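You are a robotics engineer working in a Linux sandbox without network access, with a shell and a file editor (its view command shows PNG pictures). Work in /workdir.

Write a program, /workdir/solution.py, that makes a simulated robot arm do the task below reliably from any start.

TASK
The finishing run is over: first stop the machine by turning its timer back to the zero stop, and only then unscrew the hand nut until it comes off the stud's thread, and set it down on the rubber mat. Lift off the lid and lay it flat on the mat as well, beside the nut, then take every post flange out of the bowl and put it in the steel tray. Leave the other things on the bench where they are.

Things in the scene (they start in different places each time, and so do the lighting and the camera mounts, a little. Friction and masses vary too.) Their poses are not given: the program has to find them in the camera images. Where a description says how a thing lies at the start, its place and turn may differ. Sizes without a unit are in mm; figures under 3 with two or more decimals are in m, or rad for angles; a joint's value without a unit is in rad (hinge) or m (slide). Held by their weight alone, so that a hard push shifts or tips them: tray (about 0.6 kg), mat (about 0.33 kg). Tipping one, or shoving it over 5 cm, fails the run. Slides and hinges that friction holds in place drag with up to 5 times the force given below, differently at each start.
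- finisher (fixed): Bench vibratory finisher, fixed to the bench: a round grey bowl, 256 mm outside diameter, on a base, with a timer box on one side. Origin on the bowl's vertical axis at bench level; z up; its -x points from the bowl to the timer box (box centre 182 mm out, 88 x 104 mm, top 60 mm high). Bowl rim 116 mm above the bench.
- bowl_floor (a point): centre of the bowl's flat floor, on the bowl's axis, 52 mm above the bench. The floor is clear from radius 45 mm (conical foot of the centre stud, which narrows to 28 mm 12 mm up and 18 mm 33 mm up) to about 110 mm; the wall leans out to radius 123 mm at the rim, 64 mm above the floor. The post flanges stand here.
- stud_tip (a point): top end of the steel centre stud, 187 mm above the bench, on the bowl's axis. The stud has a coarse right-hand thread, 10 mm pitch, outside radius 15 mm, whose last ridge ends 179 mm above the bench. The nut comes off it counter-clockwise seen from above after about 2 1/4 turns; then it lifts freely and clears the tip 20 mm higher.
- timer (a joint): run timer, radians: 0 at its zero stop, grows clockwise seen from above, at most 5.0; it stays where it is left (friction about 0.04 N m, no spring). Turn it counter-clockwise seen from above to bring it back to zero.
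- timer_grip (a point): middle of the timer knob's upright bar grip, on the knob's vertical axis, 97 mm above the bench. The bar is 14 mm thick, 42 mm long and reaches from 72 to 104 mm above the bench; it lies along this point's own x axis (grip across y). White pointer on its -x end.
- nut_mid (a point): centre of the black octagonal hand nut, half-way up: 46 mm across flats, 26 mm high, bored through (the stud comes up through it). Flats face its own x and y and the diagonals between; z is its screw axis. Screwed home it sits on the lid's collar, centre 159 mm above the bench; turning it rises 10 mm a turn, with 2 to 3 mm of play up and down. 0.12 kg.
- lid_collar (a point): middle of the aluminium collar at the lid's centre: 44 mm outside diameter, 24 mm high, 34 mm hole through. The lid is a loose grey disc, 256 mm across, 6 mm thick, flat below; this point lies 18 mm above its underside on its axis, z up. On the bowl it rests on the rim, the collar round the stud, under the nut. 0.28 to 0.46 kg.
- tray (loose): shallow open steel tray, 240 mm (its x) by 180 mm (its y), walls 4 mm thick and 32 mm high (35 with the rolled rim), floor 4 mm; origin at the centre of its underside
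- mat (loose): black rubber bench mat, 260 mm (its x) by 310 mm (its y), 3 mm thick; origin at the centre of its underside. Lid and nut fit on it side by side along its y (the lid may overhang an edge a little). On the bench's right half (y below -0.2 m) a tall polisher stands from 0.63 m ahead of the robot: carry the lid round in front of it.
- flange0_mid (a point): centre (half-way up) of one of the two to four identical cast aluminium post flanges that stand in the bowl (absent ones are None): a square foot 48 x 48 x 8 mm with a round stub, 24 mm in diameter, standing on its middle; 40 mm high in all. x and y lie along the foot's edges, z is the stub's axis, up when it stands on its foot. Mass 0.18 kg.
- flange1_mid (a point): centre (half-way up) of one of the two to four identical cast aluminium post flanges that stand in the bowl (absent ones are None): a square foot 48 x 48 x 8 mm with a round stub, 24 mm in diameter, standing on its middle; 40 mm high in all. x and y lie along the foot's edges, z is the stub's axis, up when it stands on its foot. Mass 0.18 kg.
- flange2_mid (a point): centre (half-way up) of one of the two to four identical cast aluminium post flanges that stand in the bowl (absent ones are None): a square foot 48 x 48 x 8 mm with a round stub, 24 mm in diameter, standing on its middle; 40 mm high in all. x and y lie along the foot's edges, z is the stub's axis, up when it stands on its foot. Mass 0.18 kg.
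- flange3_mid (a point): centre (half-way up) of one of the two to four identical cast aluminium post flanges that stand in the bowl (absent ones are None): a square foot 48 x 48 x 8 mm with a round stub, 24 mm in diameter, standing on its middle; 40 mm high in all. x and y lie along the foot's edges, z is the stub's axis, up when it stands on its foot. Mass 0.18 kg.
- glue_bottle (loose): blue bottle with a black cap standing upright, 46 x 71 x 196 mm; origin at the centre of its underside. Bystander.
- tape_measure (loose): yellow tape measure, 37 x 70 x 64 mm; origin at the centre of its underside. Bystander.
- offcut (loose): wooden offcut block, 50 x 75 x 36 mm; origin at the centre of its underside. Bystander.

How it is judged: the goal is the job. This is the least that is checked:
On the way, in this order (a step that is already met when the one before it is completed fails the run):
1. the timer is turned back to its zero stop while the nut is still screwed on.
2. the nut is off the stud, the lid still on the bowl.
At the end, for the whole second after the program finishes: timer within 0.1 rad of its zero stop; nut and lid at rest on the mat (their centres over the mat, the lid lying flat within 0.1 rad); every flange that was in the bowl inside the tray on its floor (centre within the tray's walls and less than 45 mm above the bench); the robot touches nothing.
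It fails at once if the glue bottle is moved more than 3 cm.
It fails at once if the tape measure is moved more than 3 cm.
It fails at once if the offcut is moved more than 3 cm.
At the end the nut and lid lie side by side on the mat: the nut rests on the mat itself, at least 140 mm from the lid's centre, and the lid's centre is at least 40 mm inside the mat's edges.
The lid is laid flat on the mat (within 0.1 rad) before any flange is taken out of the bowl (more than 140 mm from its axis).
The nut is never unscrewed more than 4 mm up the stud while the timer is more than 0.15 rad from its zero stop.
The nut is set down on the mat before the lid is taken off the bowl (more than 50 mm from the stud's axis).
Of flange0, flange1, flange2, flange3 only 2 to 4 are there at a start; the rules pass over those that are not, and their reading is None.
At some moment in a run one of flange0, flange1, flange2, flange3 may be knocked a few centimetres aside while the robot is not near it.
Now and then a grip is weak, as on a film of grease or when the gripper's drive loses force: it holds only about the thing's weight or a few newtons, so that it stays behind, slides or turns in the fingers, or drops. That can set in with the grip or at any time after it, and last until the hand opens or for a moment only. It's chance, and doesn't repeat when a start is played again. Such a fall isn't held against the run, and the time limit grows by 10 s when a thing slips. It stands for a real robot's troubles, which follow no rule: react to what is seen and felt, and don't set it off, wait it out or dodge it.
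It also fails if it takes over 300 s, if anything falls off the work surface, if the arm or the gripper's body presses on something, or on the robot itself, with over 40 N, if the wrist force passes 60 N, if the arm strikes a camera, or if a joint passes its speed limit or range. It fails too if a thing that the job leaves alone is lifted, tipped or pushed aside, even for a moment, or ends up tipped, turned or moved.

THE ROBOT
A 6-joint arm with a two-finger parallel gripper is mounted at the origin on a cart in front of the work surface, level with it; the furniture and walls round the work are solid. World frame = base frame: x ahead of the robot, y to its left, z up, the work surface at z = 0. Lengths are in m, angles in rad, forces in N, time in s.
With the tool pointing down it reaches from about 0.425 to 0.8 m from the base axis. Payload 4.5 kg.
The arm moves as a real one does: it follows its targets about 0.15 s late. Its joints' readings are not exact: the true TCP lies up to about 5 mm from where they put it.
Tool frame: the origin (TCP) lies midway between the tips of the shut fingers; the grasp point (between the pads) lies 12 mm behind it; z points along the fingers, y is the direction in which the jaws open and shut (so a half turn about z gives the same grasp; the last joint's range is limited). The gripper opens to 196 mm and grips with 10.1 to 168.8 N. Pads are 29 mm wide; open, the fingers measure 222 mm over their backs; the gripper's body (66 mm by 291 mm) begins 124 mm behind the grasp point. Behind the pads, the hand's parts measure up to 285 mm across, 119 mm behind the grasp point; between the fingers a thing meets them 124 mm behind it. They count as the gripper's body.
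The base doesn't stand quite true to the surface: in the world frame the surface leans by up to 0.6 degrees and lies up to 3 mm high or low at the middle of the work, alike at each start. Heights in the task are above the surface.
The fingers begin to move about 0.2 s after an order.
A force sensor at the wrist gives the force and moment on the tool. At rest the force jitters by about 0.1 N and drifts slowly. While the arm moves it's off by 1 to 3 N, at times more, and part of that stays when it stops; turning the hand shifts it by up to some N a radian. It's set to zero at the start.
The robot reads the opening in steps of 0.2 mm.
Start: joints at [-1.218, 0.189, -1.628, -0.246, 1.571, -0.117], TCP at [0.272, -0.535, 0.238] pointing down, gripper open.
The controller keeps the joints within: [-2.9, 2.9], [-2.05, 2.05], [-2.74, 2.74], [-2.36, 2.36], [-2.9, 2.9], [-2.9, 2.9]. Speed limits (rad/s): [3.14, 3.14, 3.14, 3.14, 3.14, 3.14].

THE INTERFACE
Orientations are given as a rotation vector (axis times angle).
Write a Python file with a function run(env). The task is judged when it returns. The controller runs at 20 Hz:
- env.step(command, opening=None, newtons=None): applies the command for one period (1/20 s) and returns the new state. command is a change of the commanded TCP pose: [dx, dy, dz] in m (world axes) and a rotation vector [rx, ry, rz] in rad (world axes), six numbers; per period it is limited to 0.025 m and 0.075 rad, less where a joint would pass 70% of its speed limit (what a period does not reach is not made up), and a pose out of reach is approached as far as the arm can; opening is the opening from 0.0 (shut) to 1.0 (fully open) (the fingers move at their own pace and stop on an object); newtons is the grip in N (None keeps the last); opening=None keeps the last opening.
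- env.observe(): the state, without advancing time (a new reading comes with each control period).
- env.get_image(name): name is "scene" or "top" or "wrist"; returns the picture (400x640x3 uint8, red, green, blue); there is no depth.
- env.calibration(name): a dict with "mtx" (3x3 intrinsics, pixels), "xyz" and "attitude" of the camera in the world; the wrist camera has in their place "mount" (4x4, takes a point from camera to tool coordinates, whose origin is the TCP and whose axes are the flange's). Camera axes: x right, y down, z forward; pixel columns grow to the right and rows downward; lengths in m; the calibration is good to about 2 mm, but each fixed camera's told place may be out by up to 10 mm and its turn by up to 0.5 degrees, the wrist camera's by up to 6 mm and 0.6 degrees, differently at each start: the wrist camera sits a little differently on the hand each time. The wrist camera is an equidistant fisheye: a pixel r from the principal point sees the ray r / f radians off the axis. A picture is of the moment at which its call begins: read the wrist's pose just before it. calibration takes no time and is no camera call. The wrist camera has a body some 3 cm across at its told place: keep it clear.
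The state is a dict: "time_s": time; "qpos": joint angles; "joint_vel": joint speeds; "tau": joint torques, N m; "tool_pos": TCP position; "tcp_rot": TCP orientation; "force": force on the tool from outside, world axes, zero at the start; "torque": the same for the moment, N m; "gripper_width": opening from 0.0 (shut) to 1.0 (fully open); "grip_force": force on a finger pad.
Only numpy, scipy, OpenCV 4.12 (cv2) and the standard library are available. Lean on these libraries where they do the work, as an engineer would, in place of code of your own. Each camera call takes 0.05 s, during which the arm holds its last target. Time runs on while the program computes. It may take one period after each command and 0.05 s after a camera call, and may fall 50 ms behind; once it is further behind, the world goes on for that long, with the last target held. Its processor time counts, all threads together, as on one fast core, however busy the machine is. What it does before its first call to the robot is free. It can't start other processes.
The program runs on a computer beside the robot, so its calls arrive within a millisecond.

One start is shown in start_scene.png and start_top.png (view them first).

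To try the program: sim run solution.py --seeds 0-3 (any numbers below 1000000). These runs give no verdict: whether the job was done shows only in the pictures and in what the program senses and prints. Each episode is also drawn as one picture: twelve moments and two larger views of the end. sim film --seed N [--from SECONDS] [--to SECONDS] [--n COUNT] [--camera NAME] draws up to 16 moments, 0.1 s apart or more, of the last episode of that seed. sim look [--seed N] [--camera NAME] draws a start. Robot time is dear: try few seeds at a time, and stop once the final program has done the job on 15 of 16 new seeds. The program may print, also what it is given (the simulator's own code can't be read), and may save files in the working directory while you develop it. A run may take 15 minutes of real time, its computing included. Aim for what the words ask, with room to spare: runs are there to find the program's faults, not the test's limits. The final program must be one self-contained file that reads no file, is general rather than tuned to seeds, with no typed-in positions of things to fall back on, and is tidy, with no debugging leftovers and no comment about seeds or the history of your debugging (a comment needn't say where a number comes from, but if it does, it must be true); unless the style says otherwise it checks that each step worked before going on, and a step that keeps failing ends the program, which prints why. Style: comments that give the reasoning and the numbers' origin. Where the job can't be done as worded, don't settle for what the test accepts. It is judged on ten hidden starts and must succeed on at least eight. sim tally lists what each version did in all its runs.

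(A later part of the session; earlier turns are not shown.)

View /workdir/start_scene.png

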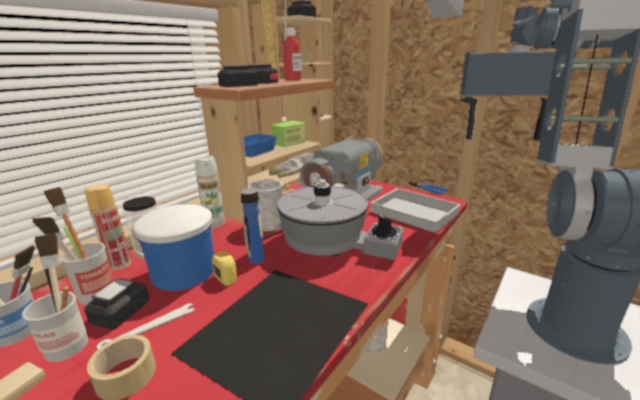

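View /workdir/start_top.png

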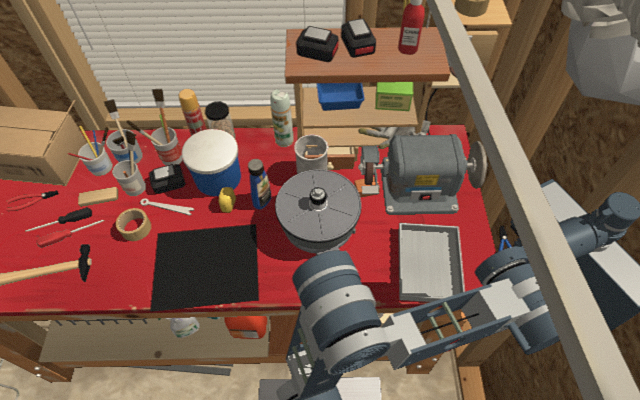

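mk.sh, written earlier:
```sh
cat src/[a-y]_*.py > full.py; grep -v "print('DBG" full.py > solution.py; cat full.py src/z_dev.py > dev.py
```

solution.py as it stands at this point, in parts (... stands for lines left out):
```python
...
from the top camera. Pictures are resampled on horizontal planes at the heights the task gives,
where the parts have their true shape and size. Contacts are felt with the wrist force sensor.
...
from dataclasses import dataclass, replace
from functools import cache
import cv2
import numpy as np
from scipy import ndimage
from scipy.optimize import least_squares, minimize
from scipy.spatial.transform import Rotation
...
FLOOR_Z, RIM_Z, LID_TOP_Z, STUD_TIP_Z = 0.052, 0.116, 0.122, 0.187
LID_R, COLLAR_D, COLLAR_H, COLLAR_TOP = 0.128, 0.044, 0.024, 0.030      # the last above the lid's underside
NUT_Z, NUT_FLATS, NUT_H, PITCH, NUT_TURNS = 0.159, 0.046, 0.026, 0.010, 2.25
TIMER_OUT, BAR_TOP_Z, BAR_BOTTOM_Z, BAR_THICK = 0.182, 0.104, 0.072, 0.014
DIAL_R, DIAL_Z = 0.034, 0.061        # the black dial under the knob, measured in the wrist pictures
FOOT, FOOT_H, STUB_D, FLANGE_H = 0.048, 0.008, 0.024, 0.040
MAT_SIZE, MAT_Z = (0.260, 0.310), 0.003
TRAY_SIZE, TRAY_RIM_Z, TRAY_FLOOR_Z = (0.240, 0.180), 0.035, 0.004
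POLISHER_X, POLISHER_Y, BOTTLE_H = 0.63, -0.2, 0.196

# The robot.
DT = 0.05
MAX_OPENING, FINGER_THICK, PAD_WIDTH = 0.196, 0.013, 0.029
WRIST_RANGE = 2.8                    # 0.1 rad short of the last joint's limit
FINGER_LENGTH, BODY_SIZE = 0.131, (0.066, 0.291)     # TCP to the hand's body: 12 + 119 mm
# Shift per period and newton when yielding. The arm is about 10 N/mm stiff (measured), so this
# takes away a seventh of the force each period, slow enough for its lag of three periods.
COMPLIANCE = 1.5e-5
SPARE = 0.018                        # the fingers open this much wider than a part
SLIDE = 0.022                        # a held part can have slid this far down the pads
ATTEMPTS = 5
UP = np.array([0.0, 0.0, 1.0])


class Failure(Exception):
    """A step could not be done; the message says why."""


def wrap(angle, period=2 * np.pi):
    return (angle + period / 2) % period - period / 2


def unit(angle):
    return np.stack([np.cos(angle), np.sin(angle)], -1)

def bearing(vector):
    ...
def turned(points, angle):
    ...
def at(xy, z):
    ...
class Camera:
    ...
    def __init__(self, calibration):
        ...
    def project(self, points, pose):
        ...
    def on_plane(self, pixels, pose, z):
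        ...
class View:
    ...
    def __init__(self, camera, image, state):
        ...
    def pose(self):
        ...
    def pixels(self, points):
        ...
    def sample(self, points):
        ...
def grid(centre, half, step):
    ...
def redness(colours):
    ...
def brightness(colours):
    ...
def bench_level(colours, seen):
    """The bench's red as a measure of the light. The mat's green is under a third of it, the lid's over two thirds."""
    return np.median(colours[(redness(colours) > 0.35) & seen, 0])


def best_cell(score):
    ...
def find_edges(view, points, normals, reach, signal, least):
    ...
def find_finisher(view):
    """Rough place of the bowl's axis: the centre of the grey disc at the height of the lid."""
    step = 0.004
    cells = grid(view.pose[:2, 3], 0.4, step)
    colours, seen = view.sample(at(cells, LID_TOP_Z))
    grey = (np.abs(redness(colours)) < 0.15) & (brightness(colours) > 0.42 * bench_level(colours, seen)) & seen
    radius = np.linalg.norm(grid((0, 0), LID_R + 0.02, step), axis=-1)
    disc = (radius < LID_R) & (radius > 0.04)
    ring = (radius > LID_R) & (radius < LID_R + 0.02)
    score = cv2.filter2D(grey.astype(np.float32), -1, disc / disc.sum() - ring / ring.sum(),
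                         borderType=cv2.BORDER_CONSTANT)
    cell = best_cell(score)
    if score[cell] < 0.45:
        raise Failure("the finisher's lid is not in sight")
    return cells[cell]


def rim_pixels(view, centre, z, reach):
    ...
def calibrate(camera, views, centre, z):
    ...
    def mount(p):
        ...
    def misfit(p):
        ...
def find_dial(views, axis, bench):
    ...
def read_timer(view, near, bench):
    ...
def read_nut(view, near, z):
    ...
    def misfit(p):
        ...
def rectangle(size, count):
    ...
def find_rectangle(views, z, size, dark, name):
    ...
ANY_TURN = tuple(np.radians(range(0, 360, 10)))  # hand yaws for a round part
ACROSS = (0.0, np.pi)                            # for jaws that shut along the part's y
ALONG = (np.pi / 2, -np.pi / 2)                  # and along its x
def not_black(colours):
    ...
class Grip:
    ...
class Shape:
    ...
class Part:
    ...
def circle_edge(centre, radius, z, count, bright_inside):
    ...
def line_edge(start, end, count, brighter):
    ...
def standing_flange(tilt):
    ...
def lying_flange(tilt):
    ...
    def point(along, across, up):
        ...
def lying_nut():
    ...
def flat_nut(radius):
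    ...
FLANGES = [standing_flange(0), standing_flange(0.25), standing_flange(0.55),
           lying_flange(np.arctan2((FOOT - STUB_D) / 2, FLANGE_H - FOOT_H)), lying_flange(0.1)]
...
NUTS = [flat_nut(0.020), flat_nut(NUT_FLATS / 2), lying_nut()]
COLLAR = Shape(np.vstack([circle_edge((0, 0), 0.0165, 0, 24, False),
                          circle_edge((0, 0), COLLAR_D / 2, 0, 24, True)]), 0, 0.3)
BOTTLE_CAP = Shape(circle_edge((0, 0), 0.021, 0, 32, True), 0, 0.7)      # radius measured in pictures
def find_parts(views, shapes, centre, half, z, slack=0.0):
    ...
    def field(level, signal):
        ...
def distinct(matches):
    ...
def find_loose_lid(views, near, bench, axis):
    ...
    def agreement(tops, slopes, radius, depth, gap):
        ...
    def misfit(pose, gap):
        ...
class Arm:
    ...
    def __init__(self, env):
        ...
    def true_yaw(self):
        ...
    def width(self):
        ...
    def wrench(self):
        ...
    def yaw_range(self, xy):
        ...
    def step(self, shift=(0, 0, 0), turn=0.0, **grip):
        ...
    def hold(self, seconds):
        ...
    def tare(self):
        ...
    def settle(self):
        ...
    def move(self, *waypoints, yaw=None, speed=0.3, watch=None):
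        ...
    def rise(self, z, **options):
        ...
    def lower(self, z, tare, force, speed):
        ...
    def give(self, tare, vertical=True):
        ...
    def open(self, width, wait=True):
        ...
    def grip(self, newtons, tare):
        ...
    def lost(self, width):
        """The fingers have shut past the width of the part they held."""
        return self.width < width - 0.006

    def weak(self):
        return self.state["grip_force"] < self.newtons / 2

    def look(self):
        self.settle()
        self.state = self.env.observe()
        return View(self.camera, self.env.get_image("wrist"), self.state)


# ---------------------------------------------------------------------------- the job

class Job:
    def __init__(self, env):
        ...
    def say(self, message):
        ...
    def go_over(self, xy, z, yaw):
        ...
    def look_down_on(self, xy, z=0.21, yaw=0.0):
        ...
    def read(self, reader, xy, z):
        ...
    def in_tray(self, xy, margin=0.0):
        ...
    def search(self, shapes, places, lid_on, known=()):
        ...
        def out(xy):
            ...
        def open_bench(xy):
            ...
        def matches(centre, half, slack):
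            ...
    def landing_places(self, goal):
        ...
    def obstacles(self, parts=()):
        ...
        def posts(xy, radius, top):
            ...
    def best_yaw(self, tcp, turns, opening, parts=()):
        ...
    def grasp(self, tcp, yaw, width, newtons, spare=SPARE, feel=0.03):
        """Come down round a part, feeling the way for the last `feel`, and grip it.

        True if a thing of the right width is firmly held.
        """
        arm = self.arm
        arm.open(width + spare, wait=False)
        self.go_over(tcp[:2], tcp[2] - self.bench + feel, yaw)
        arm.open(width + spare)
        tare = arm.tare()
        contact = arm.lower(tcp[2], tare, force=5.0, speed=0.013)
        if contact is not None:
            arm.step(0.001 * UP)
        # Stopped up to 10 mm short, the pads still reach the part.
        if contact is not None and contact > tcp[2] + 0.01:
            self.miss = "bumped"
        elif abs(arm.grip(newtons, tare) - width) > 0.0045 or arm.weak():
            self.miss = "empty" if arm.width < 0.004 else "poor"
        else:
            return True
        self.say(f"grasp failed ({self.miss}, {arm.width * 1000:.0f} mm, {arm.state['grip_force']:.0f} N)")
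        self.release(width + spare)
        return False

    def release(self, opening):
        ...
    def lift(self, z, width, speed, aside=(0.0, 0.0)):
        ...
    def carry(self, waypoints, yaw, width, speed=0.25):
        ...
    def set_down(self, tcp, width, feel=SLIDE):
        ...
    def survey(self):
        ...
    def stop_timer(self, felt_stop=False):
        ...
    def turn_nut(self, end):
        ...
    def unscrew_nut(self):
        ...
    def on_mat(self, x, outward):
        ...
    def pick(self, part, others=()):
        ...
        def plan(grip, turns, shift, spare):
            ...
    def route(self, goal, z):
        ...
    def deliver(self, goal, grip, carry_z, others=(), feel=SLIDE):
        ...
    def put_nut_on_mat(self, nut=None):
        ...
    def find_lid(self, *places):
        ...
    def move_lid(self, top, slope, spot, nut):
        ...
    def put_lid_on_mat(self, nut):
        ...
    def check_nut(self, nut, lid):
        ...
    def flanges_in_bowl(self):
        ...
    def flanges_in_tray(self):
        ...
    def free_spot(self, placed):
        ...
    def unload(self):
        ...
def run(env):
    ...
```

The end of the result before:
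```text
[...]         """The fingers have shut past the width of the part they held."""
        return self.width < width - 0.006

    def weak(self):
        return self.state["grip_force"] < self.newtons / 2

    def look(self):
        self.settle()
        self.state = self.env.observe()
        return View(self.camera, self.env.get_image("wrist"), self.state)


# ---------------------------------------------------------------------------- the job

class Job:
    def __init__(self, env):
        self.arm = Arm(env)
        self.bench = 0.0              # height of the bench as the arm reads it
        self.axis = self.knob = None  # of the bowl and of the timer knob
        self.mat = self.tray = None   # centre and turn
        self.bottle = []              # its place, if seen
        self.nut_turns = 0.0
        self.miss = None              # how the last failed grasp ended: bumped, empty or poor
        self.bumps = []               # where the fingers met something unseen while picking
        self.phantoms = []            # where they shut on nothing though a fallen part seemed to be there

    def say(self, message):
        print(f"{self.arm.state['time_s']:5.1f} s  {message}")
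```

```bash
cd /workdir; python3 - <<'E'
def sub(s,a,b):
    assert a in s,a
    return s.replace(a,b)
s=open('src/d_arm.py').read()
s=sub(s,'''    def look(self):
        self.settle()
''','''    def strayed(self):
        """In free space: true if the controller has cut a move short; the true pose is then taken as commanded."""
        self.settle()
        if np.linalg.norm(self.state["tool_pos"] - self.position) < 0.002 and abs(self.true_yaw - self.yaw) < 0.02:
            return False
        self.position, self.yaw = np.array(self.state["tool_pos"]), self.true_yaw
        return True

    def look(self):
        self.strayed()
''')
open('src/d_arm.py','w').write(s)
s=open('src/e_job.py').read()
s=sub(s,'''        arm.open(width + spare)
        tare''','''        if arm.strayed():
            arm.move(tcp + feel * UP, yaw=yaw, speed=0.05)
        arm.open(width + spare)
        tare''')
open('src/e_job.py','w').write(s)
s=open('src/a_head.py').read()
s=sub(s,'''def wrap(angle, period=2 * np.pi):
    return (angle + period / 2) % period - period / 2''','''def wrap(angle):
    return (angle + np.pi) % (2 * np.pi) - np.pi''')
s=sub(s,"The arm is about 10 N/mm stiff (measured), so this\n# takes away a seventh of the force each period,","The arm is 10 to 20 N/mm stiff (measured), so this\n# takes away about a fifth of the force each period,")
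open('src/a_head.py','w').write(s)
s=open('src/b_vision.py').read()
s=sub(s,'''    """The bench's red as a measure of the light. The mat's green is under a third of it, the lid's over two thirds."""''','''    """The bench's red, as a measure of the light; 0.42 of it parts the black mat from the grey things."""''')
s=sub(s,"np.abs(redness(colours)) < 0.15","np.abs(redness(colours)) < 0.25")
open('src/b_vision.py','w').write(s)
E
sh mk.sh; grep -c DBG solution.py; sim run solution.py --seeds 100-107 | grep -v 'drawn'
```

```text
0
seed 100: ran (159.12 s, 2.08 s of it while the program computed)
  peaks (forces smoothed over 0.04 s; joint_speed as a share of its limit): {'wrist_N': 13.63, 'joint_speed': 0.55}
  printed:
     41.8 s  the timer is at its stop (pointer at +0.01 rad)
     60.3 s  the grip on the nut failed
     92.9 s  the nut is on the mat
    112.4 s  the lid lies flat on the mat
    116.7 s  2 flanges in the bowl, 0 in the tray
    137.1 s  1 flanges in the bowl, 1 in the tray
    155.6 s  0 flanges in the bowl, 2 in the tray
    157.8 s  the timer is at its stop (pointer at +0.01 rad)
    Done.
seed 101: ran (178.65 s, 2.35 s of it while the program computed)
  peaks (forces smoothed over 0.04 s; joint_speed as a share of its limit): {'wrist_N': 12.99, 'joint_speed': 0.52}
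  printed:
     32.4 s  the timer is at its stop (pointer at +0.01 rad)
     73.3 s  the nut is on the mat
     92.7 s  the lid lies flat on the mat
     96.5 s  4 flanges in the bowl, 0 in the tray
    117.0 s  3 flanges in the bowl, 1 in the tray
    135.2 s  2 flanges in the bowl, 2 in the tray
    156.6 s  1 flanges in the bowl, 3 in the tray
    175.1 s  0 flanges in the bowl, 4 in the tray
    177.3 s  the timer is at its stop (pointer at +0.01 rad)
    Done.
seed 102: ran (184.89 s, 2.59 s of it while the program computed)
  peaks (forces smoothed over 0.04 s; joint_speed as a share of its limit): {'wrist_N': 15.35, 'joint_speed': 0.53}
  printed:
     41.0 s  the timer is at its stop (pointer at +0.01 rad)
     81.9 s  the nut is on the mat
    100.9 s  the lid lies flat on the mat
    105.0 s  4 flanges in the bowl, 0 in the tray
    125.9 s  3 flanges in the bowl, 1 in the tray
    143.0 s  2 flanges in the bowl, 2 in the tray
    162.7 s  1 flanges in the bowl, 3 in the tray
    181.3 s  0 flanges in the bowl, 4 in the tray
    183.5 s  the timer is at its stop (pointer at +0.02 rad)
    Done.
seed 103: ran (221.7 s, 2.75 s of it while the program computed)
  peaks (forces smoothed over 0.04 s; joint_speed as a share of its limit): {'wrist_N': 29.2, 'joint_speed': 0.56}
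  printed:
     32.7 s  the timer is at its stop (pointer at -0.01 rad)
     53.2 s  the grip on the nut failed
     77.5 s  grasp failed (poor, 46 mm, 21 N)
     88.3 s  grasp failed (poor, 46 mm, 21 N)
    109.8 s  the nut is on the mat
    128.5 s  the lid lies flat on the mat
    132.4 s  4 flanges in the bowl, 0 in the tray
    152.0 s  4 flanges in the bowl, 1 in the tray
    170.9 s  2 flanges in the bowl, 2 in the tray
    189.9 s  1 flanges in the bowl, 3 in the tray
    208.3 s  1 flanges in the bowl, 4 in the tray
    214.8 s  grasp failed (empty, 0 mm, 0 N)
    218.2 s  0 flanges in the bowl, 4 in the tray
    220.3 s  the timer is at its stop (pointer at +0.00 rad)
    Done.
seed 104: ran (165.04 s, 2.29 s of it while the program computed)
  peaks (forces smoothed over 0.04 s; joint_speed as a share of its limit): {'wrist_N': 15.56, 'joint_speed': 0.5}
  printed:
     31.7 s  the timer is at its stop (pointer at +0.01 rad)
     83.0 s  the nut is on the mat
    101.7 s  the lid lies flat on the mat
    105.6 s  3 flanges in the bowl, 0 in the tray
    124.4 s  2 flanges in the bowl, 1 in the tray
    143.3 s  1 flanges in the bowl, 2 in the tray
    161.5 s  0 flanges in the bowl, 3 in the tray
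    163.7 s  the timer is at its stop (pointer at +0.01 rad)
    Done.
seed 105: ran (139.24 s, 1.89 s of it while the program computed)
  peaks (forces smoothed over 0.04 s; joint_speed as a share of its limit): {'wrist_N': 13.55, 'joint_speed': 0.51}
  printed:
     31.5 s  the timer is at its stop (pointer at +0.02 rad)
     72.3 s  the nut is on the mat
     91.5 s  the lid lies flat on the mat
     95.4 s  2 flanges in the bowl, 0 in the tray
    117.3 s  1 flanges in the bowl, 1 in the tray
    135.7 s  0 flanges in the bowl, 2 in the tray
    137.9 s  the timer is at its stop (pointer at +0.01 rad)
    Done.
seed 106: ran (178.86 s, 2.46 s of it while the program computed)
  peaks (forces smoothed over 0.04 s; joint_speed as a share of its limit): {'wrist_N': 18.99, 'joint_speed': 0.51}
  printed:
     30.6 s  the timer is at its stop (pointer at +0.01 rad)
     70.9 s  the nut is on the mat
     77.4 s  lift given up (grip 43 mm, 30 N)
     97.0 s  the lid lies flat on the mat
    100.9 s  4 flanges in the bowl, 0 in the tray
    119.3 s  3 flanges in the bowl, 1 in the tray
    137.6 s  2 flanges in the bowl, 2 in the tray
    156.8 s  1 flanges in the bowl, 3 in the tray
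    175.3 s  0 flanges in the bowl, 4 in the tray
    177.5 s  the timer is at its stop (pointer at +0.00 rad)
    Done.
seed 107: ran (163.58 s, 2.13 s of it while the program computed)
  peaks (forces smoothed over 0.04 s; joint_speed as a share of its limit): {'wrist_N': 16.5, 'joint_speed': 0.5}
  printed:
     42.4 s  the timer is at its stop (pointer at +0.02 rad)
     83.0 s  the nut is on the mat
    101.8 s  the lid lies flat on the mat
    105.6 s  3 flanges in the bowl, 0 in the tray
    123.5 s  2 flanges in the bowl, 1 in the tray
    141.9 s  1 flanges in the bowl, 2 in the tray
    160.0 s  0 flanges in the bowl, 3 in the tray
    162.2 s  the timer is at its stop (pointer at +0.01 rad)
    Done.
8 run
```

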